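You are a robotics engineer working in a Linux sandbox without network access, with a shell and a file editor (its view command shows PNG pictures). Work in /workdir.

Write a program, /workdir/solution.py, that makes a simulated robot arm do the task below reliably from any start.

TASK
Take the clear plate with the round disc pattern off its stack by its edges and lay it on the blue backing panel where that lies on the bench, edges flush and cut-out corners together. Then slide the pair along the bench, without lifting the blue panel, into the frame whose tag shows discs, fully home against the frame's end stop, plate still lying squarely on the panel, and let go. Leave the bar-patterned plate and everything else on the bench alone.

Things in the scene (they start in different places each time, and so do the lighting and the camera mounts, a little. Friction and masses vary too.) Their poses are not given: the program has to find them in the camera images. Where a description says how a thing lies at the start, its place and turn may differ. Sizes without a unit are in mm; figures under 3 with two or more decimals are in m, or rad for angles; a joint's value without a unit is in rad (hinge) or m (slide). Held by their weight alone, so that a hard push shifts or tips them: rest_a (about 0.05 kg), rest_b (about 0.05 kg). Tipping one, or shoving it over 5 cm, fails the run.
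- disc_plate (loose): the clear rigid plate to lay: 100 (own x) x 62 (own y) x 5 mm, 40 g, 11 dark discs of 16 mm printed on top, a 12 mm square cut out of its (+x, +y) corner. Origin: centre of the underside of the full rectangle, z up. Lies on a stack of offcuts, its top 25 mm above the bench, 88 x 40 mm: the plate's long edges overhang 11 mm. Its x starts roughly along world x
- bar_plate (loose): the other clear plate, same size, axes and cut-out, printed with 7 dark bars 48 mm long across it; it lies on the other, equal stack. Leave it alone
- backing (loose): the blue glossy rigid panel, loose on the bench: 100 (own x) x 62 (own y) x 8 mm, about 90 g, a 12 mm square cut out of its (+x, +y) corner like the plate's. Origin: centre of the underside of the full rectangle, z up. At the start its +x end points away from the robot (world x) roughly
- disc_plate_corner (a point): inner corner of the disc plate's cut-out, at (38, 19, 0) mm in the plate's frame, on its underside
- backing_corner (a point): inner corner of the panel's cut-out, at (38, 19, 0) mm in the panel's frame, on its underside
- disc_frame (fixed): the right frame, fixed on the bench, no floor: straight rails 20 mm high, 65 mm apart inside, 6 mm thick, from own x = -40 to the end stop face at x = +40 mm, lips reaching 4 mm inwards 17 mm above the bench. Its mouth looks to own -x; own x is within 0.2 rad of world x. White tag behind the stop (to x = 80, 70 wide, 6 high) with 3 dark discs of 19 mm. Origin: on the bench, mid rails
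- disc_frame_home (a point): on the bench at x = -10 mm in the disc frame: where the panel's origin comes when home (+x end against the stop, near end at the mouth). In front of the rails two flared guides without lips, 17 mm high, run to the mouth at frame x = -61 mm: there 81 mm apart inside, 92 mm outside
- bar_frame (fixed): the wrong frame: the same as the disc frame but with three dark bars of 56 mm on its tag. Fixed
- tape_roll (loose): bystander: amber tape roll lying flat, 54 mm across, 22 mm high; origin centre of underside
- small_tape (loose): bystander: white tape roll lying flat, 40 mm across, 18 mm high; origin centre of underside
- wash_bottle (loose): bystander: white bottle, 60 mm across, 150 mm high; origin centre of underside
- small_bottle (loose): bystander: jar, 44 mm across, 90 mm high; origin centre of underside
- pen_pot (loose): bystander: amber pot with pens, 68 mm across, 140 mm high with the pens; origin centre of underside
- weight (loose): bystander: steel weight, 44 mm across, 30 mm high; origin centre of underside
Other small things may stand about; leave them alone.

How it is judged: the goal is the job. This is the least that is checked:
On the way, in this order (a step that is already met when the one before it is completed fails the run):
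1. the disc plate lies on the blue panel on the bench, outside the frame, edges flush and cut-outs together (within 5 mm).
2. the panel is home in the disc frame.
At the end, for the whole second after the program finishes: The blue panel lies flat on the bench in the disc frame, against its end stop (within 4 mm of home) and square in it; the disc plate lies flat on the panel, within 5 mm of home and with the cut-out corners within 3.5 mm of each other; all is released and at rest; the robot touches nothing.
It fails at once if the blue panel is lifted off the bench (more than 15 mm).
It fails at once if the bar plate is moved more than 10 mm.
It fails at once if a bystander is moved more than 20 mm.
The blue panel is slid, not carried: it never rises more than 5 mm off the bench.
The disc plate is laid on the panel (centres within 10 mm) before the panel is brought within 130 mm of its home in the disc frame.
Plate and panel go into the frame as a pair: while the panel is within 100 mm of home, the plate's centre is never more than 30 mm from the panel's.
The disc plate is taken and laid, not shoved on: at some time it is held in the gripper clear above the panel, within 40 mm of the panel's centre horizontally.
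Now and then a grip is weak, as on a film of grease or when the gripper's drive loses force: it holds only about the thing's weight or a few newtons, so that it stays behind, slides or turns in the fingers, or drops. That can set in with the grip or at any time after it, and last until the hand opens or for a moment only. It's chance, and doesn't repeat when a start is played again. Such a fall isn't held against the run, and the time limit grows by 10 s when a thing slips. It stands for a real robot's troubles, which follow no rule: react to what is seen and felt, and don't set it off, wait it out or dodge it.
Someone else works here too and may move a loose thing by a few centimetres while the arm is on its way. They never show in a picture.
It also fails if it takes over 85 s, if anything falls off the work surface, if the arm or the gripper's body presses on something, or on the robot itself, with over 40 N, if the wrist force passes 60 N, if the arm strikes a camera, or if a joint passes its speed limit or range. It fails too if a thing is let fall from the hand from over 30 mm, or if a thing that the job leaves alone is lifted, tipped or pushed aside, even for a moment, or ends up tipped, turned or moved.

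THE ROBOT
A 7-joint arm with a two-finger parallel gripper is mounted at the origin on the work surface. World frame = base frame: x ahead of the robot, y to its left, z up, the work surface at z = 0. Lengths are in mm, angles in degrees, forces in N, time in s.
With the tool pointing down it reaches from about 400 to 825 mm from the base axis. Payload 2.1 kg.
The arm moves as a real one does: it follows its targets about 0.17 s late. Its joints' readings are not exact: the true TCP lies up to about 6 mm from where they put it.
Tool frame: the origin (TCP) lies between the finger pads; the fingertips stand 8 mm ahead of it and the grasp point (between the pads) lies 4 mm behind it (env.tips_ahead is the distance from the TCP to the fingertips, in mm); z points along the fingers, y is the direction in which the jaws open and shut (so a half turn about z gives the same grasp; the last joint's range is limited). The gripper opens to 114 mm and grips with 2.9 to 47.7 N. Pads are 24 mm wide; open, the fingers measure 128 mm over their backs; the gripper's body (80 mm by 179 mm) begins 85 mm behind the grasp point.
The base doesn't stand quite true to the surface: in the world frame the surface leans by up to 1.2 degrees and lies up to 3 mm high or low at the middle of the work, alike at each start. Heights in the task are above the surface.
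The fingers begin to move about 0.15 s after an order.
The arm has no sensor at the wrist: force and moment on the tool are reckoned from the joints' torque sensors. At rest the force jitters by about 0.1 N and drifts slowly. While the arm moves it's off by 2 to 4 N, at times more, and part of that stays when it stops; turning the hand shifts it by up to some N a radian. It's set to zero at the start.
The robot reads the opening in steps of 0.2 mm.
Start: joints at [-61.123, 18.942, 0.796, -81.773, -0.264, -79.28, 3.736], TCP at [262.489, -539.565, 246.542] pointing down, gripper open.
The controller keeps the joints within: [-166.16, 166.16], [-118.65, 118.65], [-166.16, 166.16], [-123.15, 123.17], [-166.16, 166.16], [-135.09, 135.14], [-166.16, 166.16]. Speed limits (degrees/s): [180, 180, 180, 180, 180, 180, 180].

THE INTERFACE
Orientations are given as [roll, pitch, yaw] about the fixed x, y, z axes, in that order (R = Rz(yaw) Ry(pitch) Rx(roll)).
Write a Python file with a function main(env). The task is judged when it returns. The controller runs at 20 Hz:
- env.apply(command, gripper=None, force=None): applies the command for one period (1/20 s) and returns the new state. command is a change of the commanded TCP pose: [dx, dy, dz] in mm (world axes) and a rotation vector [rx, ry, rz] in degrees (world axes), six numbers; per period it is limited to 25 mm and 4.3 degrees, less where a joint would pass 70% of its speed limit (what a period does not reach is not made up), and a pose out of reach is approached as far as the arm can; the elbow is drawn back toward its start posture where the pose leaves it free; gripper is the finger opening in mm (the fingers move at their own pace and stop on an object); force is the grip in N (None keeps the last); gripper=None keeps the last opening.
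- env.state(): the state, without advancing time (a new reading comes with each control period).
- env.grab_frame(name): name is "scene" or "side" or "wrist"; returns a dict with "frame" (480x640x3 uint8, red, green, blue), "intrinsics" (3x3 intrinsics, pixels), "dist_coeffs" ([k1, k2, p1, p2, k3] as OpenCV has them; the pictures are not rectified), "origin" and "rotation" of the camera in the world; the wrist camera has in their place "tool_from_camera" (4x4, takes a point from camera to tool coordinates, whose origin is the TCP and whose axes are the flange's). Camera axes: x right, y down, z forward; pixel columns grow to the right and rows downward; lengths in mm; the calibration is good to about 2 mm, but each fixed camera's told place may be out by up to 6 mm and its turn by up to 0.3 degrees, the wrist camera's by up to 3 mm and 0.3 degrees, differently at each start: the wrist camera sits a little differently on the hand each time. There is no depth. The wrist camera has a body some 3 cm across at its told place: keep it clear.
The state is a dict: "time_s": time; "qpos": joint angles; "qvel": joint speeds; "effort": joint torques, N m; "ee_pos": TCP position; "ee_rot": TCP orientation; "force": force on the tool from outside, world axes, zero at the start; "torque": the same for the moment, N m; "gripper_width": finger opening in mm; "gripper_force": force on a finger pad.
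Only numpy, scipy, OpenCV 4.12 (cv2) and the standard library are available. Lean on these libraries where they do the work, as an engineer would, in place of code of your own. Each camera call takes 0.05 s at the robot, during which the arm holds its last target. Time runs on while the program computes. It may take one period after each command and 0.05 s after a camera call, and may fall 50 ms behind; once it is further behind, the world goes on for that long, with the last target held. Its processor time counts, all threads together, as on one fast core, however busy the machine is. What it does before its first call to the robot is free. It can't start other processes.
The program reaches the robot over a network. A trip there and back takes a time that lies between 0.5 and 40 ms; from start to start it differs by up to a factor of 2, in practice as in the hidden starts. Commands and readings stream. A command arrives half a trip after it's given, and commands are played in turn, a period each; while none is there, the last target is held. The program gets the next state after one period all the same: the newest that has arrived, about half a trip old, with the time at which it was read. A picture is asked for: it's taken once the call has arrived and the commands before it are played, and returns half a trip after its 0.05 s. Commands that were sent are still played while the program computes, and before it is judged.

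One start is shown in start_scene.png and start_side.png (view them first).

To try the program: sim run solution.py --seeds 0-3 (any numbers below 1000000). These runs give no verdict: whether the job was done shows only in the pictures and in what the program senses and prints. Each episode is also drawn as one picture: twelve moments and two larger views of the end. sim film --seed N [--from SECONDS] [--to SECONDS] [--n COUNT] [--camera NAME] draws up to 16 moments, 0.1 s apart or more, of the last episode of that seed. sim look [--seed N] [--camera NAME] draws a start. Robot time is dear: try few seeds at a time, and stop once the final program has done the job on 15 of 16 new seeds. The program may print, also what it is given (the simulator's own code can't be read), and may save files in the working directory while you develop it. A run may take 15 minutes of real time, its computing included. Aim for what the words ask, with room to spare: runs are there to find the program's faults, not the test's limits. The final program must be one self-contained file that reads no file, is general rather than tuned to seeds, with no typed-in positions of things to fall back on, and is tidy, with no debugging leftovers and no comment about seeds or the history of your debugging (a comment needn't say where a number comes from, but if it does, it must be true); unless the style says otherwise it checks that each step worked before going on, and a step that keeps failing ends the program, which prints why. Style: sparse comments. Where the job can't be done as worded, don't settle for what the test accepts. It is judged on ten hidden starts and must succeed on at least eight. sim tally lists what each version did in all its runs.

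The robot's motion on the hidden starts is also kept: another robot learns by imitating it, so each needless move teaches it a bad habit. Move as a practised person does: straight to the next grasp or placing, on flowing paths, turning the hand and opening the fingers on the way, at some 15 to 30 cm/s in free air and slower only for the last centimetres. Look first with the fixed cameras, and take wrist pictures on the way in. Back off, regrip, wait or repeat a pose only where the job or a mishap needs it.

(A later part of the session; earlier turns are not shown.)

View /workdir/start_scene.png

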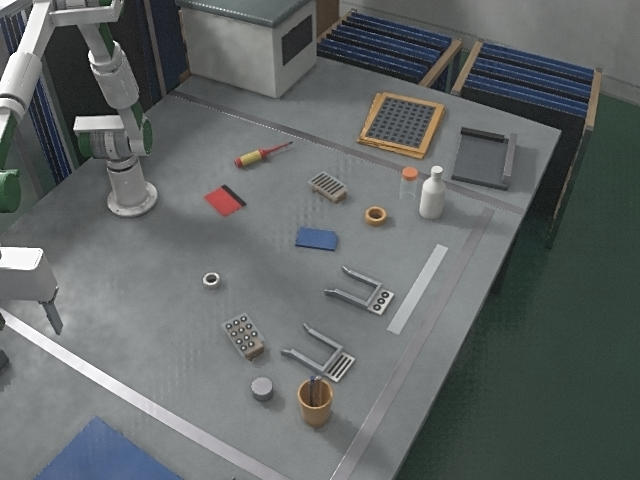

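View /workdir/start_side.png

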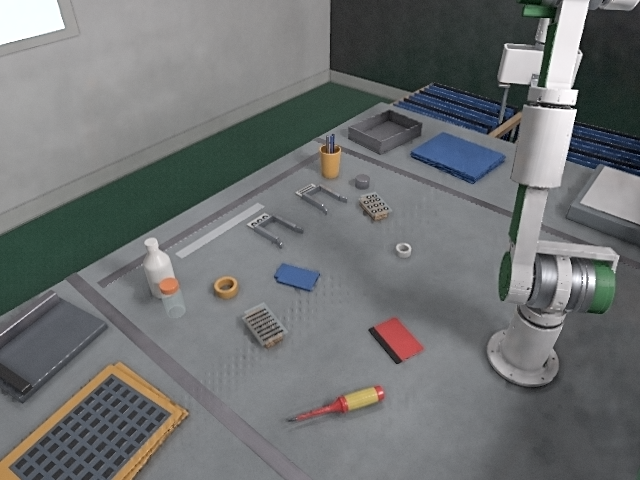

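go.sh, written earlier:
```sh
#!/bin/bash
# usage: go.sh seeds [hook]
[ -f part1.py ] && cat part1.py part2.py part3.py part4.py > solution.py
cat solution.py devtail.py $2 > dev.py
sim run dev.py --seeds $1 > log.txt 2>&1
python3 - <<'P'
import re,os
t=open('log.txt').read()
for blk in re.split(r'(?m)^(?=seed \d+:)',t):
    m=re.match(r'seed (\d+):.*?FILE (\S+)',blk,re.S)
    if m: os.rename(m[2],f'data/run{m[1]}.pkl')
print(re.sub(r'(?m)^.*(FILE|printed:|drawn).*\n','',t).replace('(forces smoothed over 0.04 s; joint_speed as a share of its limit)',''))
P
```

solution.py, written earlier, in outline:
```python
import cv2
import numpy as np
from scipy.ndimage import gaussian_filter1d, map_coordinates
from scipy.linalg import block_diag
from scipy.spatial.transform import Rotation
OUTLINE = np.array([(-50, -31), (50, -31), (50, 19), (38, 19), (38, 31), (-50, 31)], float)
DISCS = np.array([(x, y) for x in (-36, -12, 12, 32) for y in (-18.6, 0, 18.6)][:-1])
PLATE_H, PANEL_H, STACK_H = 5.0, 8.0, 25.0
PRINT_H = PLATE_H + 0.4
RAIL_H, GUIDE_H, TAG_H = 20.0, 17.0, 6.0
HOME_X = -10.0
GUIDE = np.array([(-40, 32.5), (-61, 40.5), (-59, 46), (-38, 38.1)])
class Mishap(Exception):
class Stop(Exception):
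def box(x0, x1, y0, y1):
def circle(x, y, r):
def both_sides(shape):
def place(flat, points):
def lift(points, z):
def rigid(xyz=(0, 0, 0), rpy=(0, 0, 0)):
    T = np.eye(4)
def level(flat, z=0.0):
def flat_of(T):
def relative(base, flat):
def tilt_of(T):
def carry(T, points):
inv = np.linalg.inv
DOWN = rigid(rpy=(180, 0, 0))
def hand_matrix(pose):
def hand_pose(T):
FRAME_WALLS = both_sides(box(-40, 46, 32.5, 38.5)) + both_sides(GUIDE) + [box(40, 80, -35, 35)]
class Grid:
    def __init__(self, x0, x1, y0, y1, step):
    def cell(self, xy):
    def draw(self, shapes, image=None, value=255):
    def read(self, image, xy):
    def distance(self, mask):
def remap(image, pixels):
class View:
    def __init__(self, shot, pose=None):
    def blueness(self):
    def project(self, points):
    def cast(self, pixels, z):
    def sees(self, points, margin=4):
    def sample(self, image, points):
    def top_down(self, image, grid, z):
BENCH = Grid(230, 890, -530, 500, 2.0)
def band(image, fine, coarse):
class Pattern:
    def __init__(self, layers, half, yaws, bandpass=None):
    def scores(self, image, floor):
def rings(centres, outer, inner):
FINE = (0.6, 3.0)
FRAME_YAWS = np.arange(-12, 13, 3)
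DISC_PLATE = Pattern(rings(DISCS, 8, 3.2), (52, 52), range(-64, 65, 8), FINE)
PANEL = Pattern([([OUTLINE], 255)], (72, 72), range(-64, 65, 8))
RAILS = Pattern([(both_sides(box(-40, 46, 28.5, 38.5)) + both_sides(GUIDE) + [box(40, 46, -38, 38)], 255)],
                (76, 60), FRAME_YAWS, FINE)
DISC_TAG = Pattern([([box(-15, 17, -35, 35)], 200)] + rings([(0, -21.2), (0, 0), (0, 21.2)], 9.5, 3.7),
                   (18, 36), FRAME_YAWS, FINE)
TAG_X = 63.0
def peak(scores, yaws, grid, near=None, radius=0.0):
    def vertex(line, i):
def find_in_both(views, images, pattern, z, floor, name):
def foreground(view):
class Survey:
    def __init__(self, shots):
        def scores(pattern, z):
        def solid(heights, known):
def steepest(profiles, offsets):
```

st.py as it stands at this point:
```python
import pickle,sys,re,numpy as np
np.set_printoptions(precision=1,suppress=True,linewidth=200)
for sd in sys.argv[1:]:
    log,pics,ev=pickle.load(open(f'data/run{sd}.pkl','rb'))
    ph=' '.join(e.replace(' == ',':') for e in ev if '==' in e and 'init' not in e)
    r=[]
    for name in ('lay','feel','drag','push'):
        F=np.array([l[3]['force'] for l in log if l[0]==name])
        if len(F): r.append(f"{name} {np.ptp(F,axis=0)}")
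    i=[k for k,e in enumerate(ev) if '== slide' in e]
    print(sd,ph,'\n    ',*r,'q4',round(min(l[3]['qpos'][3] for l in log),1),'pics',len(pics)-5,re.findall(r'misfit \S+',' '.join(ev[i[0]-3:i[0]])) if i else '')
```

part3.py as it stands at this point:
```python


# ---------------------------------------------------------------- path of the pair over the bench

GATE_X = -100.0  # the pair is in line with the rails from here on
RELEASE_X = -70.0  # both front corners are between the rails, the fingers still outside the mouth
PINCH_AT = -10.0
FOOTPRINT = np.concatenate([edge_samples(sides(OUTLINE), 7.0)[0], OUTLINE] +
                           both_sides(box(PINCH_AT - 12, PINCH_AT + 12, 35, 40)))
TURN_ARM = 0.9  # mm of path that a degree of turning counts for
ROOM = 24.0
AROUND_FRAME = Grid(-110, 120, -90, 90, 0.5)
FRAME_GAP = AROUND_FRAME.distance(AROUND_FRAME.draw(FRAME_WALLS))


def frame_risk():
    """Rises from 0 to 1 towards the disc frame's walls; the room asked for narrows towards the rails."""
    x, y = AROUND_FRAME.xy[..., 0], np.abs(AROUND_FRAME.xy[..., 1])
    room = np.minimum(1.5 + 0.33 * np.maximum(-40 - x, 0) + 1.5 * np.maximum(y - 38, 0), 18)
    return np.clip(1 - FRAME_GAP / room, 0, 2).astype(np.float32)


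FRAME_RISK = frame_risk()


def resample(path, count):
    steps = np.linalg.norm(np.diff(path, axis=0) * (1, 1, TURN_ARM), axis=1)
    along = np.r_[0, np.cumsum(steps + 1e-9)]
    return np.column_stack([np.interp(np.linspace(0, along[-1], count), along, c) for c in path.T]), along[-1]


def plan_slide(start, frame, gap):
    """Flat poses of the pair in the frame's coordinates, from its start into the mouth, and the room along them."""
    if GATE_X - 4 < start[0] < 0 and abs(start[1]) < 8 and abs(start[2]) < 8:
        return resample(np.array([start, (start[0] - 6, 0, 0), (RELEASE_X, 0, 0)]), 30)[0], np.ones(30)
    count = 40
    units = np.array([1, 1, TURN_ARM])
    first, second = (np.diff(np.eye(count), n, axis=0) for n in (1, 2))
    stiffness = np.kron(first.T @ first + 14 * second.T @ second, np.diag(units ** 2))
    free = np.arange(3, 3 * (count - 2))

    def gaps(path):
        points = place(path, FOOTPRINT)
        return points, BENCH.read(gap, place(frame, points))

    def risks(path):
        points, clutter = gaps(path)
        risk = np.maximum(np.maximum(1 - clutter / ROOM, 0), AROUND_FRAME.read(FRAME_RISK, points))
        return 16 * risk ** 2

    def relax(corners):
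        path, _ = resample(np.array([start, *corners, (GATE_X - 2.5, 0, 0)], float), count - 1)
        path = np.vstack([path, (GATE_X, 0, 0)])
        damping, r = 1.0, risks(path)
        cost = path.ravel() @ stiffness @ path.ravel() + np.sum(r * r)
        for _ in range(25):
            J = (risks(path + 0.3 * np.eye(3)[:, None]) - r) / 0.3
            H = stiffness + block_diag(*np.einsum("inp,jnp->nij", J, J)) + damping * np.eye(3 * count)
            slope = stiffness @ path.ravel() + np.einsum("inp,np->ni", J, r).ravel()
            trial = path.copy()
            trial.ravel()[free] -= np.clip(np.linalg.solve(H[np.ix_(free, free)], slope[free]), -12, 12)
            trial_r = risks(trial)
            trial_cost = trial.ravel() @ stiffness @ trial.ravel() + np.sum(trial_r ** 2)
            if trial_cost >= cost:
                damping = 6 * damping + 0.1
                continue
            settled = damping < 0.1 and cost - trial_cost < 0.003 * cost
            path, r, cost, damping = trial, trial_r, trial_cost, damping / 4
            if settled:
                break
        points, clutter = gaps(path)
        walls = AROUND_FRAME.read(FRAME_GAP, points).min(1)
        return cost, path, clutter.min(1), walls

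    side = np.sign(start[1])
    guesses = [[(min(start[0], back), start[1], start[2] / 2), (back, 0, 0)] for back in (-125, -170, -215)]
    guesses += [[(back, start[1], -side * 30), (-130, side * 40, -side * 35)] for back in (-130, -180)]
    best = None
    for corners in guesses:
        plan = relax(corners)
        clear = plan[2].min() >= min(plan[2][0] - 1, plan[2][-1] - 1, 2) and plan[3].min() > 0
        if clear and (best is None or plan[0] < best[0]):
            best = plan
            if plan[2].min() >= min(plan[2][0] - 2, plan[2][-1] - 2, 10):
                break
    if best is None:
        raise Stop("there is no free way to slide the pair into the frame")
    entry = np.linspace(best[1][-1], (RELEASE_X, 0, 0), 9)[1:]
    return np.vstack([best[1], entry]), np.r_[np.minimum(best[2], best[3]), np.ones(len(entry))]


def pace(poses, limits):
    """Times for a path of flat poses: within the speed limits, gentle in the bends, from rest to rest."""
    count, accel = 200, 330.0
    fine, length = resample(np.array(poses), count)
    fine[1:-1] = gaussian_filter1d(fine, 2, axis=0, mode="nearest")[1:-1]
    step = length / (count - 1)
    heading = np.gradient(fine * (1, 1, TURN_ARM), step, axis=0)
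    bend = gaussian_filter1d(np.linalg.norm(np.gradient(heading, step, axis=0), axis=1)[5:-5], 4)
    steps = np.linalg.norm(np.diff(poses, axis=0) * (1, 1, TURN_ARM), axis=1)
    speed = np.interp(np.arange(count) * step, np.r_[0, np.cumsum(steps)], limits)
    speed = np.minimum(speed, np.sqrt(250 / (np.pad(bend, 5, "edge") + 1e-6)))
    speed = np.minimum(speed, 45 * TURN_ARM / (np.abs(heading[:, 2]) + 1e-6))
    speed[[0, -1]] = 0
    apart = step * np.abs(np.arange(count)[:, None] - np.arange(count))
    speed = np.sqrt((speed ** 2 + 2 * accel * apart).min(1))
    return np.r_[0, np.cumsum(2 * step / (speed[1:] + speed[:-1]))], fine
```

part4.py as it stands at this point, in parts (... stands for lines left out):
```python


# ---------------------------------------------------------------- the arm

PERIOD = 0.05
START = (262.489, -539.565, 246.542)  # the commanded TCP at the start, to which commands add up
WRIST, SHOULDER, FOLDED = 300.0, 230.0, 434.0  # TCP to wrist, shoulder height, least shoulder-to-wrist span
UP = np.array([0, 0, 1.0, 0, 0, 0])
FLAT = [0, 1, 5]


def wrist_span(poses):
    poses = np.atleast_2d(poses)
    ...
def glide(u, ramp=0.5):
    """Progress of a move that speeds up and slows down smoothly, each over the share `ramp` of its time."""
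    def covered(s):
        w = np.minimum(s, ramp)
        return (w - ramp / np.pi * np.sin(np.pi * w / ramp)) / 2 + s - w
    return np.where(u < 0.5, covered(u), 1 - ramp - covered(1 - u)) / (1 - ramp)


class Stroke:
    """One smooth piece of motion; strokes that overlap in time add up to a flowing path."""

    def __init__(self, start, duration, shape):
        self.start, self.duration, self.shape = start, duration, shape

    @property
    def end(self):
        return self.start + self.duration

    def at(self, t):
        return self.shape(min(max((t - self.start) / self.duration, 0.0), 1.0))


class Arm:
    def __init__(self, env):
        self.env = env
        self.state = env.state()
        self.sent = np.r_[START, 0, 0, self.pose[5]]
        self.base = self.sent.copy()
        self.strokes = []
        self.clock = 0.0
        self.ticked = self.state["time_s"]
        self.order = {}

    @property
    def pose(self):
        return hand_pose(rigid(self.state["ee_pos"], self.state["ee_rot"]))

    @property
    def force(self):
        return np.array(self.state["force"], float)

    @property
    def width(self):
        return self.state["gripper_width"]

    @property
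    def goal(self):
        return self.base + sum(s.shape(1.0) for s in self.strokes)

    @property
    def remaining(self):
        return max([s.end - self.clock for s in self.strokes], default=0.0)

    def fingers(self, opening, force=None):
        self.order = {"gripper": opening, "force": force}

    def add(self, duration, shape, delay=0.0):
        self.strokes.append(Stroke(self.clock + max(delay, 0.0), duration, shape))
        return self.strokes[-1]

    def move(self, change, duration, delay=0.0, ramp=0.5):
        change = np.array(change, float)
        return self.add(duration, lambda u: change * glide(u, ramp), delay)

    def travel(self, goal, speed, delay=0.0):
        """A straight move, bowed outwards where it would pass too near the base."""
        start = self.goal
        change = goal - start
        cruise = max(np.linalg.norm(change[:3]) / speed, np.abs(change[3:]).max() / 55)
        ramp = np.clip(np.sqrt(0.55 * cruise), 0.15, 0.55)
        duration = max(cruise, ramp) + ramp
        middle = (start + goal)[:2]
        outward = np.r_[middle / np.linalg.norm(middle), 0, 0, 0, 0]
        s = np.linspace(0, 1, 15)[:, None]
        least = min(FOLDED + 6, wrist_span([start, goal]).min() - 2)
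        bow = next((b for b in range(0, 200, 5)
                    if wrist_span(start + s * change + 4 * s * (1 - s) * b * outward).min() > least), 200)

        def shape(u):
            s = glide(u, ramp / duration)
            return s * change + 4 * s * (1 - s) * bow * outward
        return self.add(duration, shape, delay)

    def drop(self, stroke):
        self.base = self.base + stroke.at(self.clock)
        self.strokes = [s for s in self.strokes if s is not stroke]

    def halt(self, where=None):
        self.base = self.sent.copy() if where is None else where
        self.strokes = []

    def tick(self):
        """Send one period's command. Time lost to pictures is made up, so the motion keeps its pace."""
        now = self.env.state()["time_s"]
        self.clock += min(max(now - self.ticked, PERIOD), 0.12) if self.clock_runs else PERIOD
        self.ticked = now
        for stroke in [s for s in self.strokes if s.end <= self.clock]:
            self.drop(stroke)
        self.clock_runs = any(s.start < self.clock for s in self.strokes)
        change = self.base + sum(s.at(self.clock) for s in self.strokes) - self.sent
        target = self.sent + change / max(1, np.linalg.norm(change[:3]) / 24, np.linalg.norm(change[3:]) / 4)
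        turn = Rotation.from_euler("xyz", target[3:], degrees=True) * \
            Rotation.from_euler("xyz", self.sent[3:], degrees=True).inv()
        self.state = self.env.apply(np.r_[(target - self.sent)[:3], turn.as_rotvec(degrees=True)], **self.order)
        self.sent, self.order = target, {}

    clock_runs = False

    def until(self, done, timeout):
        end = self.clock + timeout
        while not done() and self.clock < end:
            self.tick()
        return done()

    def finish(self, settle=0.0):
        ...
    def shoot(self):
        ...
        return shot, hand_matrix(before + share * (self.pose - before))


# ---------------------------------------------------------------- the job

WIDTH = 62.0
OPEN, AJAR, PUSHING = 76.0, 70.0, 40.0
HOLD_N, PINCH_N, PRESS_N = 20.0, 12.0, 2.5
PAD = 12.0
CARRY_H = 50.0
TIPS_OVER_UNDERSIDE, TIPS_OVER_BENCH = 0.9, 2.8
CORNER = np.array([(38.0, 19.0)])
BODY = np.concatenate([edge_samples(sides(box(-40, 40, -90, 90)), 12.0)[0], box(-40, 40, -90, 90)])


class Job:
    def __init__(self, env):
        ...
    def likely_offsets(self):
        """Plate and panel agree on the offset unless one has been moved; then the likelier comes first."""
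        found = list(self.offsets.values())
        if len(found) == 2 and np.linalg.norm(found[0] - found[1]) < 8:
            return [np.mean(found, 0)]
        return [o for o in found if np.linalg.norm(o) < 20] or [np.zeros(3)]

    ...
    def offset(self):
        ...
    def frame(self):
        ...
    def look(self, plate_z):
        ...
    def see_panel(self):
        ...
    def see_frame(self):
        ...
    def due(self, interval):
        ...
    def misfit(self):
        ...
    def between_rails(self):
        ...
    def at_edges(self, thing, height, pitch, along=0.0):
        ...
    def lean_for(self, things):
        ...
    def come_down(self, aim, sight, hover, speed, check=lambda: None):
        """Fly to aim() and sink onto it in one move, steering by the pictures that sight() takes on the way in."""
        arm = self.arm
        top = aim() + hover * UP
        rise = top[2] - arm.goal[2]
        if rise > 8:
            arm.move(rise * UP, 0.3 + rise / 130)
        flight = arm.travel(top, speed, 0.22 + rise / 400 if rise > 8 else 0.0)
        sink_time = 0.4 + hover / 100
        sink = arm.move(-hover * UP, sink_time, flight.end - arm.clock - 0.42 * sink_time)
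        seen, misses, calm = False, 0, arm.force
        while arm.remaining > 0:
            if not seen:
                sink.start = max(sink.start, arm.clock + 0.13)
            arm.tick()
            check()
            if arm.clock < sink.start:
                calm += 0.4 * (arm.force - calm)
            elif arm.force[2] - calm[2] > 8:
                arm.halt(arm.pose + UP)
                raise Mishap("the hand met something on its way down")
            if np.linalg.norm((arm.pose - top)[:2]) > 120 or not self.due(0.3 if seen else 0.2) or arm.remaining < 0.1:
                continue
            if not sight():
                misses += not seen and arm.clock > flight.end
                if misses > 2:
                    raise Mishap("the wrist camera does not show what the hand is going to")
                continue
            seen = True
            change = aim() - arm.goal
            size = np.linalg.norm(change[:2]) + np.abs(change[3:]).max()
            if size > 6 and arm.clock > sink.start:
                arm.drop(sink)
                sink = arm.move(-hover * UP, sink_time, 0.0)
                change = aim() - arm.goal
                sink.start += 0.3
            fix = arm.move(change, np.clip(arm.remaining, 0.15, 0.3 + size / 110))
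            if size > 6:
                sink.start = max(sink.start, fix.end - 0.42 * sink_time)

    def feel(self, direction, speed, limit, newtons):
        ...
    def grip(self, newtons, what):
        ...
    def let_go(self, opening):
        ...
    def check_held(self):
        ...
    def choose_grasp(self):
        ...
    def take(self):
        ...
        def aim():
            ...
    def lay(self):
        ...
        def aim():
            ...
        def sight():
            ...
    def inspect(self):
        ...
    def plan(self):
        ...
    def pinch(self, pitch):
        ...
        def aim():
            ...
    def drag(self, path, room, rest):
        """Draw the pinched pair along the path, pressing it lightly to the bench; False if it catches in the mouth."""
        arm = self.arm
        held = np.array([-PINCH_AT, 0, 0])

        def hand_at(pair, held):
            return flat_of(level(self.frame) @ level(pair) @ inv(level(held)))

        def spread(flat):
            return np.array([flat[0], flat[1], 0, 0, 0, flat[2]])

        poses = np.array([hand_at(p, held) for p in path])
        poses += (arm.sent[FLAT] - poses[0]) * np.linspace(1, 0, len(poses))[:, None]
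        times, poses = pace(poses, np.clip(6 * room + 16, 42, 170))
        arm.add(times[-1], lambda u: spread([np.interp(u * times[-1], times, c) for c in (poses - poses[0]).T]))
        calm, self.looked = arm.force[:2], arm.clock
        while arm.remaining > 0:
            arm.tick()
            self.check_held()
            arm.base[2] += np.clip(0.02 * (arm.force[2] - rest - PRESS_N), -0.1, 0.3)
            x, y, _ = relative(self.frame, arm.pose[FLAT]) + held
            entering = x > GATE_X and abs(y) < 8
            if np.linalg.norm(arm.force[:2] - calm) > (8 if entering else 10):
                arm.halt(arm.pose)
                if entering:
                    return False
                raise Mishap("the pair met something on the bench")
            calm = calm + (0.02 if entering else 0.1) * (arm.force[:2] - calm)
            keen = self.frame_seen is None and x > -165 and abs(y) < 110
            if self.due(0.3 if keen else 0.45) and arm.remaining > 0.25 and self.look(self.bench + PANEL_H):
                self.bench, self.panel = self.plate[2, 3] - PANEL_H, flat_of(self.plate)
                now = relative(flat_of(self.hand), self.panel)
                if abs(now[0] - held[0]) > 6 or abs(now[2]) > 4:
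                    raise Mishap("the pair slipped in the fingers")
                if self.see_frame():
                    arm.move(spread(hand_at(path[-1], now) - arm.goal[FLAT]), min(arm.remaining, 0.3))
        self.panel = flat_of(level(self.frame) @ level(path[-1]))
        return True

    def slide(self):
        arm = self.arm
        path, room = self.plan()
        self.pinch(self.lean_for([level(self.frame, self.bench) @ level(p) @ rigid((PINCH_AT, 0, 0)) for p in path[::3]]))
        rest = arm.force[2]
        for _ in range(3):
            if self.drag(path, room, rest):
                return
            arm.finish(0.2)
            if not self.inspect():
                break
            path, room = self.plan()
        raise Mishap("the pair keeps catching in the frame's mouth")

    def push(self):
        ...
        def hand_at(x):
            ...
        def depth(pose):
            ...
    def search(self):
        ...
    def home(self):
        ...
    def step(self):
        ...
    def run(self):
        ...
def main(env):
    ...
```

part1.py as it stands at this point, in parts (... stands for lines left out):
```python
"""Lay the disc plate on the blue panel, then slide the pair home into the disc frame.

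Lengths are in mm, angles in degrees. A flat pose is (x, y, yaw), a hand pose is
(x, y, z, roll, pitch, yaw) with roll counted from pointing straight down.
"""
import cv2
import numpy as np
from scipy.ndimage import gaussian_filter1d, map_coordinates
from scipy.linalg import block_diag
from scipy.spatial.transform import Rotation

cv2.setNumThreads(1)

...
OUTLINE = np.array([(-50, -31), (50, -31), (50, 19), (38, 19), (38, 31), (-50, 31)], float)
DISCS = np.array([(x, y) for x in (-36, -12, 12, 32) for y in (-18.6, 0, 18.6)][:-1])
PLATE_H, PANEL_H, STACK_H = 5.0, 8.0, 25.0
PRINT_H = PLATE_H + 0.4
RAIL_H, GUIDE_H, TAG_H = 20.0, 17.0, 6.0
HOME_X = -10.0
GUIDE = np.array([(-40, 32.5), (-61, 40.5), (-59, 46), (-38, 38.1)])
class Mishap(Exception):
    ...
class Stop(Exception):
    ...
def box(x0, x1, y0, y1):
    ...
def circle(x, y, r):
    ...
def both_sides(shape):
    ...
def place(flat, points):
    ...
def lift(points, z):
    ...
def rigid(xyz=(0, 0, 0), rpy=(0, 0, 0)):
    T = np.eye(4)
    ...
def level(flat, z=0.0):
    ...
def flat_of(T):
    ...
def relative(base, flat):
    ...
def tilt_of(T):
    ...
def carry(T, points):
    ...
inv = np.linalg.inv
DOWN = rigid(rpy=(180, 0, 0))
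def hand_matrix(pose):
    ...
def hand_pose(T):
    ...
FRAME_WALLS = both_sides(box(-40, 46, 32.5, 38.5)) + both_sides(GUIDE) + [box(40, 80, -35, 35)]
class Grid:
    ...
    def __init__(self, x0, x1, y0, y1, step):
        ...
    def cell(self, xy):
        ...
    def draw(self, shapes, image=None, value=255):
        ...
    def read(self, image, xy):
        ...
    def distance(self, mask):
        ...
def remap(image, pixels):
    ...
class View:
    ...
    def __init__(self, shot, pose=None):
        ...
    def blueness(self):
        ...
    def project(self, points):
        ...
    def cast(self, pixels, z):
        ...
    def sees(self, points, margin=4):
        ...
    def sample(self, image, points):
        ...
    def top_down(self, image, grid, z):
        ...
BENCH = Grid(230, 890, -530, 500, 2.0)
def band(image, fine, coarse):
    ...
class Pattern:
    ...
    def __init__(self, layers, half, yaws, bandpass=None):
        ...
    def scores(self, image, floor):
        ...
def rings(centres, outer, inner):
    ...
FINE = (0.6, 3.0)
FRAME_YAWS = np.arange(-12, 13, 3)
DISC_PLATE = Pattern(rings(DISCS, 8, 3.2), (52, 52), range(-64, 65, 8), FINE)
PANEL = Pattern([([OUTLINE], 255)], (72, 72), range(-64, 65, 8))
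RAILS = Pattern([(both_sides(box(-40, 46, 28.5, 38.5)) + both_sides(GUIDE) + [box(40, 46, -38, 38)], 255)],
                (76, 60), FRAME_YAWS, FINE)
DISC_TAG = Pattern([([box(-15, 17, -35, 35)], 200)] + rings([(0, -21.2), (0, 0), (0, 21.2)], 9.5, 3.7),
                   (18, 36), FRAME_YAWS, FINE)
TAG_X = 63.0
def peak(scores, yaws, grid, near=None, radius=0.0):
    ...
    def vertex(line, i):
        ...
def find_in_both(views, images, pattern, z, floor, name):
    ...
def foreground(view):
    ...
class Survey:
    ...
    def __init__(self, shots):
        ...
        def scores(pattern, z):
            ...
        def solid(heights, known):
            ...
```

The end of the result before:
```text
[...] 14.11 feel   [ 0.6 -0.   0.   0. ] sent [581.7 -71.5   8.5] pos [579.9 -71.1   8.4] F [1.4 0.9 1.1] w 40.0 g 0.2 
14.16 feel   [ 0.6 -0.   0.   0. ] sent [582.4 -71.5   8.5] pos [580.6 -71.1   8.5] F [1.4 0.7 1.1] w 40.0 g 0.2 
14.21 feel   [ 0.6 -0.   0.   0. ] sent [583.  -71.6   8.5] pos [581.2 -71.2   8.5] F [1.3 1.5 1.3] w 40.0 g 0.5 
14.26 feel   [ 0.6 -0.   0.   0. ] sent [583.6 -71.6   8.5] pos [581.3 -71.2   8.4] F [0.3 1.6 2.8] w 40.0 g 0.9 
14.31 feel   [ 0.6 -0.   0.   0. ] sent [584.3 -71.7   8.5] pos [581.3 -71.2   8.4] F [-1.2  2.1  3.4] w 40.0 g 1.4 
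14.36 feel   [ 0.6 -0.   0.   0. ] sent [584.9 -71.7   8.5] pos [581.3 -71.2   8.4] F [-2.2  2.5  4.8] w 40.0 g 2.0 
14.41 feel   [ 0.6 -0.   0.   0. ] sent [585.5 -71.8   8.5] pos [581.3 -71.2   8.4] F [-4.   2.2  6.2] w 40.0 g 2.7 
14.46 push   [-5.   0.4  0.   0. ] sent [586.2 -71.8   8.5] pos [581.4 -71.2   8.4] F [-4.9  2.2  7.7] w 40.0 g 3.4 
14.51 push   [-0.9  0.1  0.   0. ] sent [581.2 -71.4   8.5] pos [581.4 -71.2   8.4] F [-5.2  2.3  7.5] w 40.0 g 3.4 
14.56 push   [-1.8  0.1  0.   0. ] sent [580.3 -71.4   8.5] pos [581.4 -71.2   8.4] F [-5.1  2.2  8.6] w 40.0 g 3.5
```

```bash
cd /workdir; cat > fit.py <<'E'
import pickle,numpy as np,cv2
from scipy.optimize import least_squares
from scipy.signal import lfilter
D={}
for sd in (7,8,9,10,11,13,14,2,4):
    log,_,_=pickle.load(open(f'data/run{sd}.pkl','rb'))
    t=np.array([l[3]['time_s'] for l in log]); P=np.array([l[3]['ee_pos'] for l in log]); C=np.cumsum([l[1][:3] for l in log],0)+[262.489,-539.565,246.542]
    D[sd]=(t,P,C,[l[0] for l in log],np.array([l[3]['qpos'] for l in log]))
def model(p,t,C):
    g=np.arange(0,t[-1]+.3,.002); x=np.stack([np.interp(g,np.c_[t-.05,t-1e-4].ravel(),np.c_[np.r_[c[0],c[:-1]],c].ravel()) for c in C.T],1)
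    for tau in p[1:]:
        a=np.exp(-.002/abs(tau)); x=lfilter([1-a],[1,-a],x-x[0],axis=0)+x[0]
    return np.stack([np.interp(t-p[0],g,c) for c in x.T],1)
for sd in D:
    t,P,C,ph,q=D[sd]; r=least_squares(lambda p:(model(p,t,C)-P)[20:].ravel(),[.06,.1],loss='soft_l1'); print(sd,r.x.round(3),np.std(r.fun).round(2))
    D[sd]+=(model(r.x,t,C),)
im=np.full((1800,1900,3),255,np.uint8)
for k,sd in enumerate(D):
    t,P,C,ph,q,M=D[sd]; y0=100+200*k; az=lambda X:np.arctan2(X[:,1],X[:,0]); r=np.hypot(P[:,0],P[:,1])
    for v,c in (((az(P)-az(M))*r*15,(0,0,255)),((r-np.hypot(M[:,0],M[:,1]))*15,(0,160,0)),(np.clip(np.gradient(az(M),t)*r,-45,45)*2,(255,0,0)),(np.clip(np.gradient(q[:,0],t)*10,-45,45)*2,(200,200,0))):
        cv2.polylines(im,[np.int32(np.c_[(t-4)*170,y0-v])],False,c,1,cv2.LINE_AA)
    for d in (-1.5,0,1.5): cv2.line(im,(0,int(y0+d*15)),(1900,int(y0+d*15)),(170,170,170))
    for i in range(1,len(t)):
        if ph[i]!=ph[i-1]: cv2.putText(im,f'|{ph[i]}',(int((t[i]-4)*170),y0+80),0,.45,(0,0,0))
    cv2.putText(im,str(sd),(5,y0-60),0,.8,(0,0,0))
cv2.imwrite('m.png',im)
E
python3 fit.py; ./go.sh 12
```

View /workdir/m.png

```text
7 [0.118 0.059] 1.43
8 [0.112 0.068] 1.34
9 [0.113 0.063] 1.12
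10 [0.113 0.069] 1.22
11 [0.115 0.064] 1.13
13 [0.105 0.066] 1.09
14 [0.119 0.063] 1.36
2 [0.109 0.068] 1.09
4 [0.109 0.068] 1.57
seed 12: ran (15.39 s, 0.38 s of it while the program computed)
  peaks : {'wrist_N': 8.99, 'joint_speed': 0.43}
    done: the pair is home in the disc frame
    END t=14.0 panel [-9.8 -0.   0.2] plate [-10.   -0.3  -0.5] offs [array([-8. , -2.5,  0. ]), array([-5.6, -3.8, -0. ])] mount [-1.7  0.6  1.6]
1 run
```

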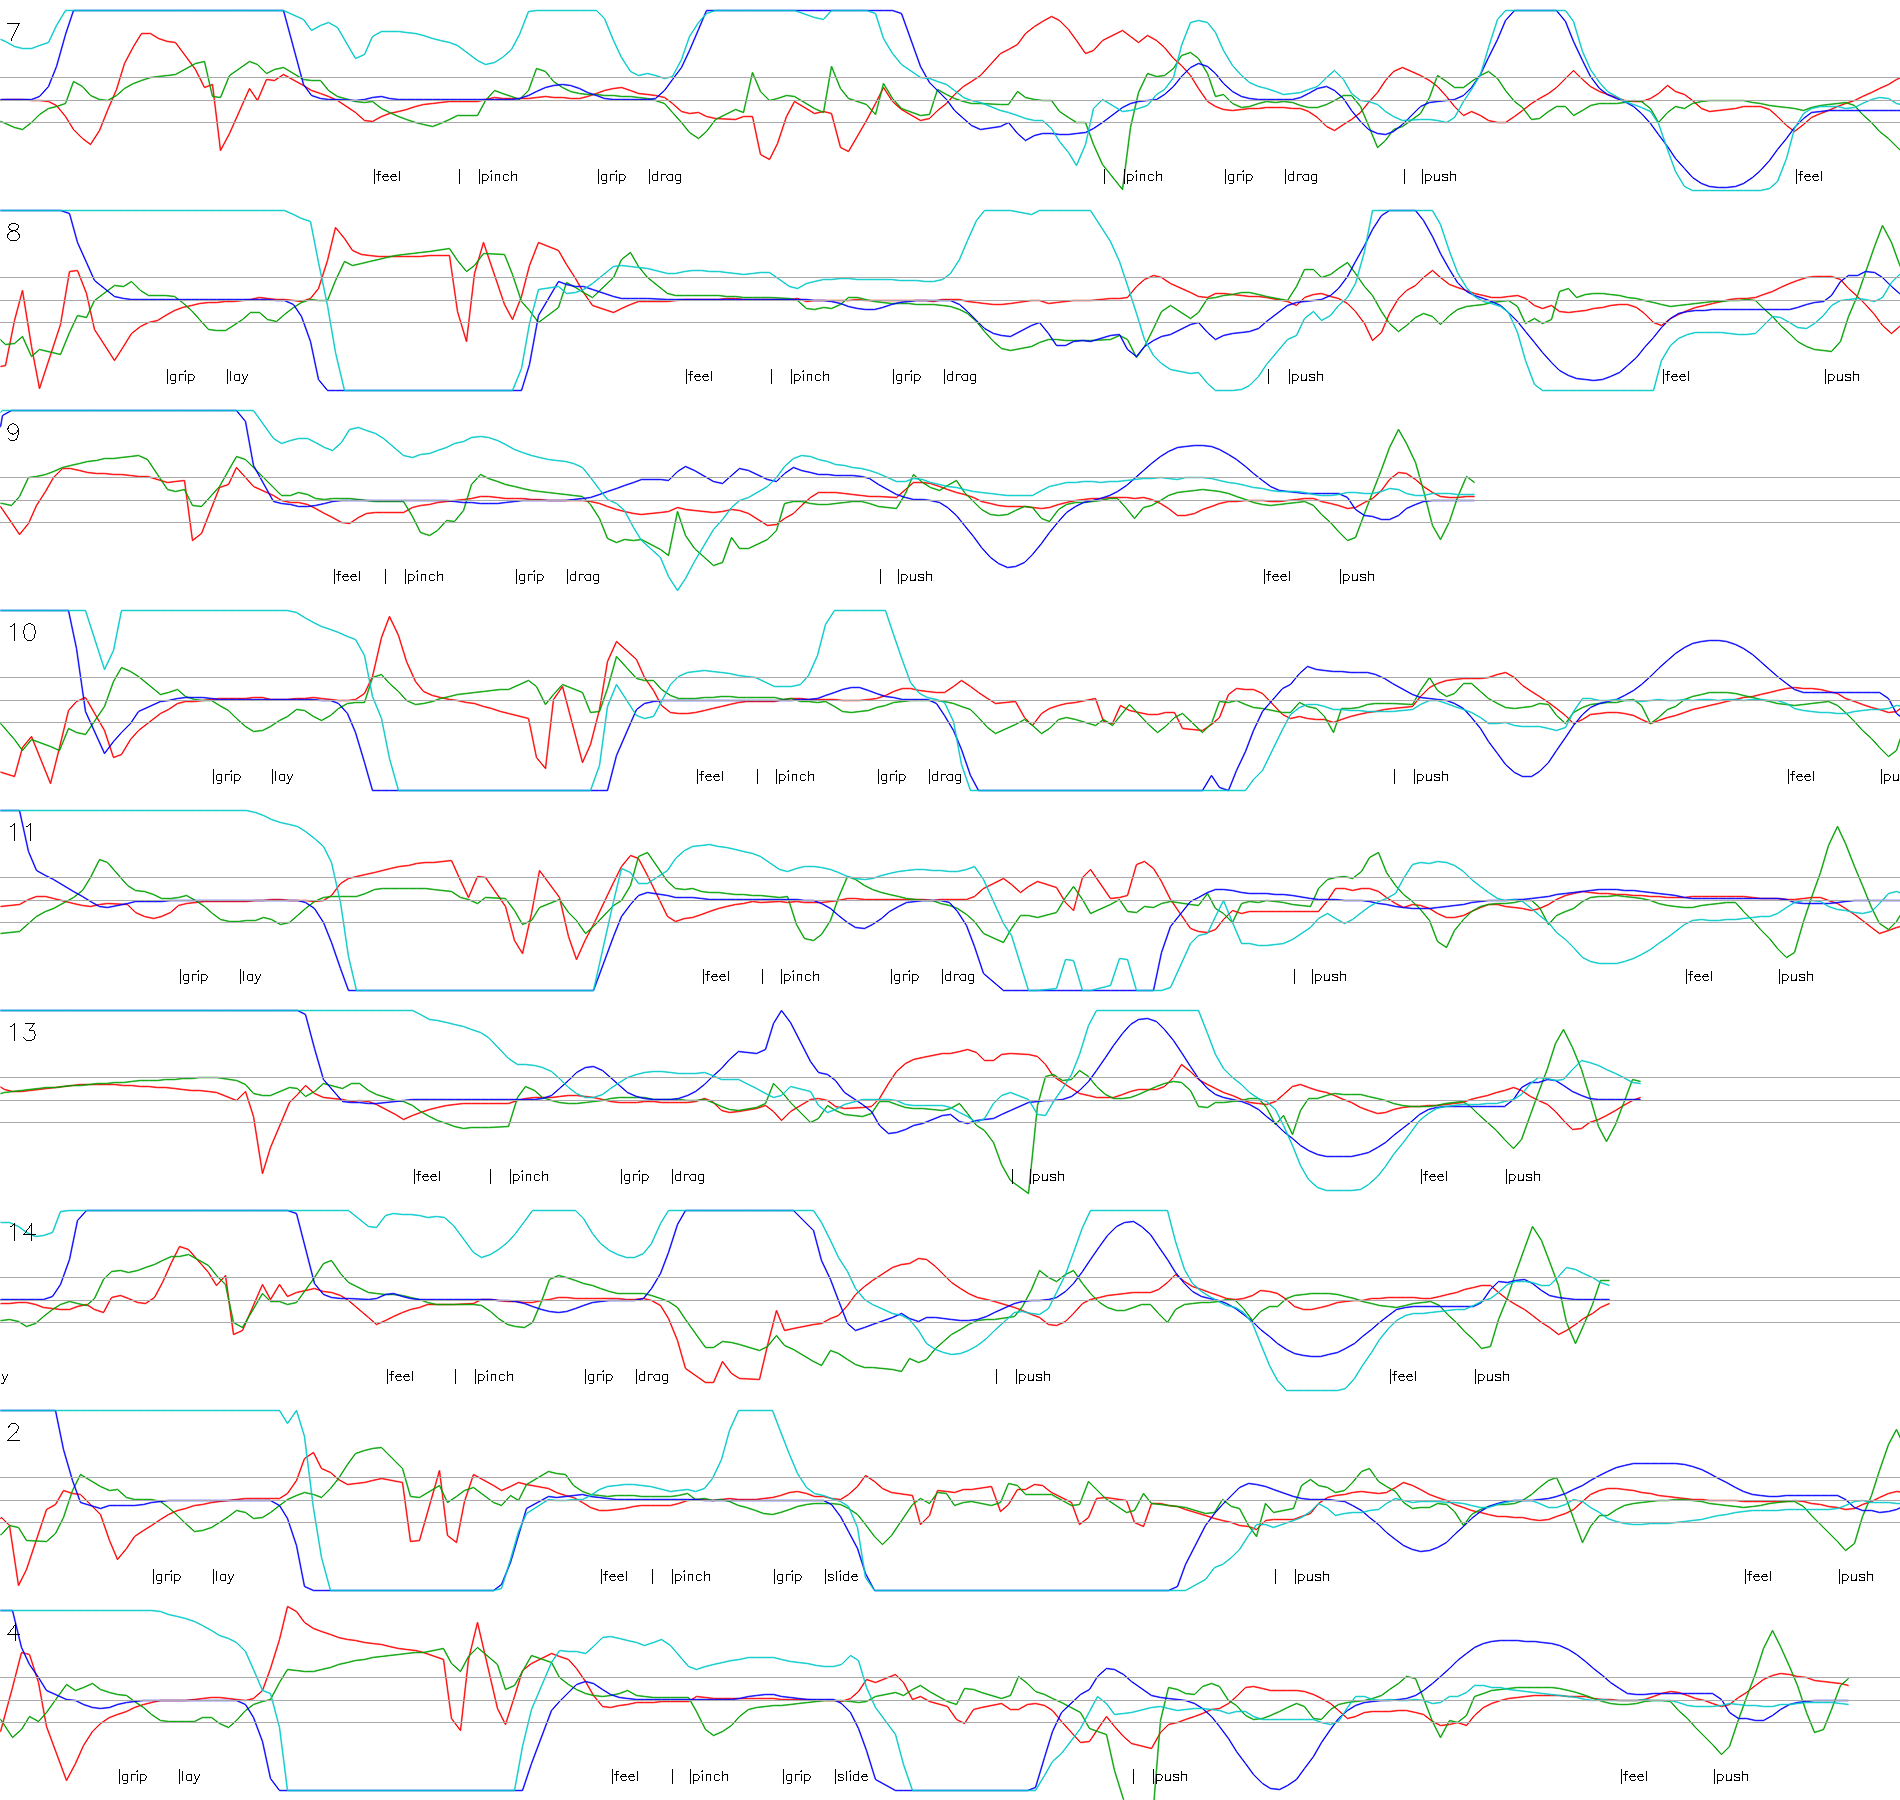

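```bash
cd /workdir; python3 - <<'E'
import pickle,numpy as np,glob
from scipy.optimize import least_squares
from scipy.spatial.transform import Rotation as R
S=[l[3] for f in glob.glob('data/run*.pkl') for l in pickle.load(open(f,'rb'))[0][::3]]
q=np.array([s['qpos'][3] for s in S]); P=np.array([s['ee_pos'] for s in S]); A=R.from_euler('xyz',[s['ee_rot'] for s in S],degrees=True).apply((0,0,-1))
m=q<-108
r=least_squares(lambda p:(np.linalg.norm(P+p[0]*A-[0,0,p[1]],axis=1)-p[2]-p[3]*(q+122))[m],[300,230,430,7]); print(r.x,np.std(r.fun),np.abs(r.fun).max())
E
python3 - <<'E'
s=open('part3.py').read()
s=s.replace("GATE_X = -100.0  # the pair is in line with the rails from here on\n","GATE_X = -110.0  # the pair is in line with the rails from here on, where there is room for that\nRAIL_X = -90.0  # its front reaches the rails\n")
s=s.replace("if GATE_X - 4 < start[0] < 0 and","if RAIL_X - 12 < start[0] < 0 and")
s=s.replace("def relax(corners):","def relax(gate, corners):").replace("(GATE_X - 2.5, 0, 0)","(gate - 2.5, 0, 0)").replace("(GATE_X, 0, 0)])","(gate, 0, 0)])")
a=s.index("    side = np.sign"); b=s.index("def pace")
s=s[:a]+'''    side = np.sign(start[1])
    guesses = [(gate, [(min(start[0], back), start[1], start[2] / 2), (back, 0, 0)])
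               for gate, back in ((GATE_X, -130), (GATE_X, -175), (GATE_X, -220), (RAIL_X - 5, -125))]
    guesses += [(RAIL_X - 5, [(back, start[1], -side * 30), (-130, side * 40, -side * 35)]) for back in (-130, -180)]
    plans = []
    for gate, corners in guesses:
        cost, path, clutter, walls = relax(gate, corners)
        if clutter.min() > min(clutter[0] - 1, 0) and walls.min() > min(walls[0] - 1, 0):
            plans.append((cost, path, np.minimum(clutter, walls)))
            if clutter.min() > min(clutter[0] - 2, 12):
                break
    if not plans:
        raise Stop("there is no free way to slide the pair into the frame")
    _, path, room = min(plans, key=lambda plan: plan[0])
    entry = np.linspace(path[-1], (RELEASE_X, 0, 0), 11)[1:]
    return np.vstack([path, entry]), np.r_[room, np.clip(-97 - entry[:, 0], 0, room[-1])]


'''+s[b:]
open('part3.py','w').write(s)

s=open('part4.py').read()
s=s.replace('''        self.order = {}

    @property
    def pose''','''        self.order = {}
        self.trim = np.zeros(6)
        self.pace = 1.0
        self.moving = False
        self.history = deque([np.r_[self.ticked, self.sent[:2]]], 12)

    @property
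    def pose''')
s=s.replace('''    @property
    def goal(self):''','''    @property
    def stray(self):
        """How far sticking joints keep the hand from where its late answer to the commands should have it."""
        times, x, y = np.array(self.history).T
        past = self.state["time_s"] - LAGS
        return self.pose[:2] - [np.interp(past, times, c).mean() for c in (x, y)]

    @property
    def goal(self):''')
s=s.replace("PERIOD = 0.05\n","PERIOD = 0.05\nLAGS = np.array([0.12, 0.15, 0.19, 0.25])  # the arm follows about the mean of its commands of this long ago\n")
s=s.replace("self.clock += min(max(now - self.ticked, PERIOD), 0.12) if self.clock_runs else PERIOD","self.clock += self.pace * (np.clip(now - self.ticked, PERIOD, 0.12) if self.moving else PERIOD)")
s=s.replace("self.clock_runs =","self.moving =").replace("\n    clock_runs = False\n","")
s=s.replace("change = self.base + sum(","change = self.base + self.trim + sum(")
s=s.replace("        self.sent, self.order = target, {}\n","        self.sent, self.order = target, {}\n        self.history.append(np.r_[self.state[\"time_s\"], target[:2]])\n")
s=s.replace("        self.strokes = []\n\n    def tick","        self.strokes, self.trim, self.pace = [], np.zeros(6), 1.0\n\n    def tick")

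a=s.index("        calm, self.looked = arm.force[:2]"); b=s.index("    def slide(self)")
s=s[:a]+'''        calm, self.looked = arm.force[:2], arm.clock
        waited = 0
        while arm.remaining > 0:
            arm.tick()
            self.check_held()
            arm.base[2] += np.clip(0.025 * (arm.force[2] - rest - PRESS_N), -0.1, 0.3)
            x, y, yaw = relative(self.frame, flat_of(level(arm.pose[FLAT]) @ level(held)))
            entering = x > RAIL_X - 10 and abs(y) < 8
            if np.linalg.norm(arm.force[:2] - calm) > (7 if entering else 10):
                arm.halt(arm.pose)
                if entering:
                    return False
                raise Mishap("the pair met something on the bench")
            calm = calm + (0.02 if entering else 0.1) * (arm.force[:2] - calm)

            # Near the mouth, steer against sticking joints, and ease off until the front is in line with the rails.
            if x > GATE_X - 30 and abs(y) < 20:
                across = level(self.frame)[:2, 1]
                arm.trim[:2] += 0.6 * (-np.clip(arm.stray @ across, -6, 6) * across - arm.trim[:2])
            askew = RAIL_X - 15 < x < RAIL_X - 3 and abs(y + 50 * np.radians(yaw)) > 1.0 and waited < 14
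            waited += askew
            arm.pace += 0.5 * ((0.15 if askew else 1.0) - arm.pace)

            keen = self.frame_seen is None and x > -165 and abs(y) < 110 or arm.state["gripper_force"] < PINCH_N / 2
            if self.due(0.27 if keen else 0.45) and arm.remaining > 0.3 and self.look(self.bench + PANEL_H):
                self.bench, self.panel = self.plate[2, 3] - PANEL_H, flat_of(self.plate)
                now = relative(flat_of(self.hand), self.panel)
                if abs(now[0] + PINCH_AT) > 6 or abs(now[2]) > 4:
                    raise Mishap("the pair slipped in the fingers")
                if self.see_frame():
                    held = now
                    arm.move(spread(hand_at(path[-1], held) - arm.goal[FLAT]), 0.25)
        arm.halt()
        self.panel = flat_of(level(self.frame) @ level(path[-1]))
        return True

'''+s[b:]
s=s.replace("HOLD_N, PINCH_N, PRESS_N = 20.0, 12.0, 2.5","HOLD_N, PINCH_N, PRESS_N = 20.0, 12.0, 2.0").replace("= 0.9, 2.8","= 0.9, 3.2")
s=s.replace("np.linalg.norm(o) < 20]","np.linalg.norm(o) < 25]")
s=s.replace("""        top = aim() + hover * UP
""","""        if np.linalg.norm((aim() - arm.goal)[:2]) < 8 and np.abs(aim() - arm.goal)[3:].max() < 8:
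            hover = np.clip((arm.goal - aim())[2], 10, hover)
        top = aim() + hover * UP
""")
open('part4.py','w').write(s)
s=open('part1.py').read()
s=s.replace("import cv2\n","from collections import deque\n\nimport cv2\n")
open('part1.py','w').write(s)
E
cat > hook_touch.py <<'E'
def DEVHOOK(E,env):
    run=Job.run
    def r(j):
        run(j); a=j.arm; zb=j.plate[2,3]-8
        a.fingers(10); a.move((zb+13-a.goal[2])*UP-np.r_[10,0,0,0,0,0],0.8); a.finish(.3)
        E.phase='touch'; j.feel(-UP[:3],8,9,2.0)
        j.look(j.bench+8); 
        print('TOUCH',a.pose[:2],'true %.2f vision %.2f'%(a.pose[2]-8,j.plate[2,3]-8 if j.plate_seen is not None else 99),'earlier %.2f'%zb,'pitch',a.pose[4].round(1))
        a.move(20*UP,.4); a.finish()
    Job.run=r
E
cat > gate.py <<'E'
import pickle,sys,re,numpy as np
from solution import *
np.set_printoptions(precision=1,suppress=True,linewidth=200)
for sd in sys.argv[1:]:
    log,pics,ev=pickle.load(open(f'data/run{sd}.pkl','rb'))
    i=[k for k,e in enumerate(ev) if '== push' in e]
    if not i: continue
    num=lambda s:np.array(s.split(),float)
    F=[num(re.search(r'\[(.*?)\]',e)[1]) for e in ev[:i[0]] if 'see_frame True' in e][-1]
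    L=[re.findall(r'\[(.*?)\]',e) for e in ev[:i[0]] if 'look True' in e][-1]; held=relative(num(L[1])[FLAT],num(L[0])[FLAT])
    P=np.array([relative(F,flat_of(level([*l[3]['ee_pos'][:2],l[3]['ee_rot'][2]])@level(held))) for l in log if l[0]=='drag'])
    m=P[:,0]>-112; P=P[m]
    print(sd,'x',P[::2,0].round().astype(int),'\n   front y',(P[:,1]+50*np.radians(P[:,2]))[::2])
E
./go.sh 7 hook_touch.py; ./go.sh 13-15 hook_touch.py; ./go.sh 4-5 hook_touch.py; python3 gate.py 7 13 14 15 4 5; python3 st.py 7 13 14 15 4 5
```

```text
[318.48939553 250.23567321 442.05856469   6.8246419 ] 6.22088088828869 21.877185680027594
seed 7: ran (18.03 s, 0.53 s of it while the program computed)
  peaks : {'wrist_N': 8.24, 'joint_speed': 0.31}
    TOUCH [614.5 157.1] true -1.35 vision -1.87 earlier -2.25 pitch 0.0
    done: the pair is home in the disc frame
    END t=16.5 panel [-8.8 -1.1  0.3] plate [-8.4 -0.5  0.1] offs [array([-1.6, -9.8, -0. ]), array([-0.2, -8.5, -0. ])] mount [-0.8  1.   0.8]
1 run

seed 13: ran (17.76 s, 0.5 s of it while the program computed)
  peaks : {'wrist_N': 9.34, 'joint_speed': 0.24}; upsets: ['backing was moved 32 mm at 4.8 s']
    TOUCH [486.7 178.1] true -2.42 vision -1.97 earlier -1.82 pitch 0.0
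    done: the pair is home in the disc frame
    END t=16.3 panel [-9.8 -1.2  0.5] plate [-9.9 -1.2  0.1] offs [array([-2.5, -4.1, -0. ]), array([-19.8, -28.5,  -0. ])] mount [-0.9 -1.5  1.1]
seed 14: ran (18.93 s, 0.34 s of it while the program computed)
  peaks : {'wrist_N': 8.75, 'joint_speed': 0.29}
    3.8 s: the fingers lost their hold
    TOUCH [494.7 166.2] true -2.35 vision -1.96 earlier -2.22 pitch 0.0
    done: the pair is home in the disc frame
    END t=17.5 panel [-9.8 -1.4  0.3] plate [-9.7 -1.4  0. ] offs [array([-3. , -6.8, -0. ]), array([-1., -9., -0.])] mount [ 0.4 -0.5  0.1]
seed 15: ran (19.58 s, 0.35 s of it while the program computed)
  peaks : {'wrist_N': 9.18, 'joint_speed': 0.39}
    TOUCH [601.6 -48.7] true -1.22 vision -1.15 earlier -1.05 pitch 0.0
    done: the pair is home in the disc frame
    END t=18.1 panel [-9.4  1.3  0.5] plate [-32.7   0.7 179.9] offs [array([ 1.3, -4. ,  0. ]), array([-2.2, -6.9, -0. ])] mount [-1.   3.   1.5]
3 run

seed 4: ran (18.87 s, 0.38 s of it while the program computed)
  peaks : {'wrist_N': 9.47, 'joint_speed': 0.43}
    TOUCH [ 577.4 -177.7] true -1.17 vision -1.59 earlier -1.69 pitch 0.0
    done: the pair is home in the disc frame
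    END t=17.4 panel [-9.2  1.4  0.4] plate [-33.1   1.  179.8] offs [array([ 8.8, -5.4, -0. ]), array([ 4.8, -7.1, -0. ])] mount [-1.6  0.2 -2.2]
seed 5: ran (16.94 s, 0.53 s of it while the program computed)
  peaks : {'wrist_N': 8.64, 'joint_speed': 0.18}
    TOUCH [577.7  31.6] true -1.50 vision -1.37 earlier -1.48 pitch 0.0
    done: the pair is home in the disc frame
    END t=15.4 panel [-9.7 -1.2  0.5] plate [ -33.6   -1.4 -179.8] offs [array([-1.9, -2.4, -0. ]), array([-1.3, -2.5, -0. ])] mount [-2.8 -0.6 -1.7]
2 run

7 x [-110 -104  -99  -95  -94  -92  -90  -88  -85  -81  -77] 
   front y [-0.5  1.7  2.7  3.1  2.5  0.2 -1.7 -1.6 -1.5 -1.5 -1.4]
13 x [-111 -104  -97  -93  -91  -89  -85  -81  -76] 
   front y [ 1.2  2.4  1.8  0.7 -0.2 -1.1 -1.7 -1.7 -1.6]
14 x [-111 -104  -97  -92  -88  -84  -79  -75] 
   front y [ 0.3  0.4 -0.5 -1.  -1.6 -1.8 -1.7 -1.6]
15 x [-111 -105 -100  -95  -93  -91  -90  -86  -81  -77] 
   front y [ 1.7 -1.3 -2.8 -3.6 -2.9 -2.3 -2.1 -1.8 -1.  -0.2]
4 x [-111 -104  -99  -95  -93  -92  -90  -88  -82  -77  -73] 
   front y [-2.  -5.1 -4.2 -2.7 -1.4 -0.3  0.6  1.4  2.2  1.4  0.3]
5 x [-110 -104  -97  -92  -88  -83  -79  -75] 
   front y [-2.5 -1.1 -0.5 -0.7 -1.  -1.1 -1.1 -1.1]
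7 0.64:take 3.28:grip 3.63:lay 5.99:feel 6.56:slide 6.56:pinch 7.26:grip 7.56:drag 10.65:push 12.85:feel 15.41:feel 
     lay [2.5 4.  4.1] feel [6.1 2.3 4.8] drag [4.5 5.9 6.7] push [9.3 4.4 8. ] q4 -121.3 pics 16 ['misfit 1.3']
13 0.62:take 2.73:grip 3.08:lay 6.53:feel 7.04:slide 7.04:pinch 7.69:grip 7.99:drag 10.25:push 12.40:feel 14.97:feel 
     lay [2.7 3.  4.6] feel [7.  2.9 7.1] drag [3.  3.5 5.9] push [10.5  4.   9.8] q4 -122.4 pics 16 ['misfit 2.1']
14 0.53:take 3.12:grip 3.48:lay 3.83:search 4.29:take 5.22:grip 5.57:lay 7.87:feel 8.33:slide 8.33:pinch 9.03:grip 9.33:drag 11.57:push 13.72:feel 16.23:feel 
     lay [3.6 3.3 4.4] feel [5.8 1.8 6.8] drag [4.7 3.7 7.6] push [8.3 2.7 8. ] q4 -121.3 pics 17 ['misfit 1.1']
15 0.56:take 5.20:grip 5.55:lay 7.94:feel 8.22:slide 8.22:pinch 8.82:grip 9.12:drag 12.03:push 14.23:feel 16.81:feel 
     lay [3.7 6.7 3.3] feel [6.6 1.4 5.2] drag [5.3 4.8 8.4] push [9.2 2.6 8.3] q4 -121.5 pics 17 ['misfit 1.0']
4 0.57:take 4.57:grip 4.92:lay 7.47:feel 7.92:slide 7.92:pinch 8.57:grip 8.88:drag 11.52:push 13.67:feel 16.23:feel 
     lay [5.  3.5 2.8] feel [8.7 1.6 6.9] drag [6.5 3.9 7.1] push [8.7 2.9 8.5] q4 -113.9 pics 15 ['misfit 0.4']
5 0.67:take 3.18:grip 3.53:lay 5.70:feel 6.22:slide 6.22:pinch 6.87:grip 7.17:drag 9.56:push 11.71:feel 14.22:feel 
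     lay [4.2 5.3 3.1] feel [6.7 2.  5.1] drag [3.3 2.7 8.6] push [9.6 2.4 7.2] q4 -120.7 pics 16 ['misfit 0.4']
```

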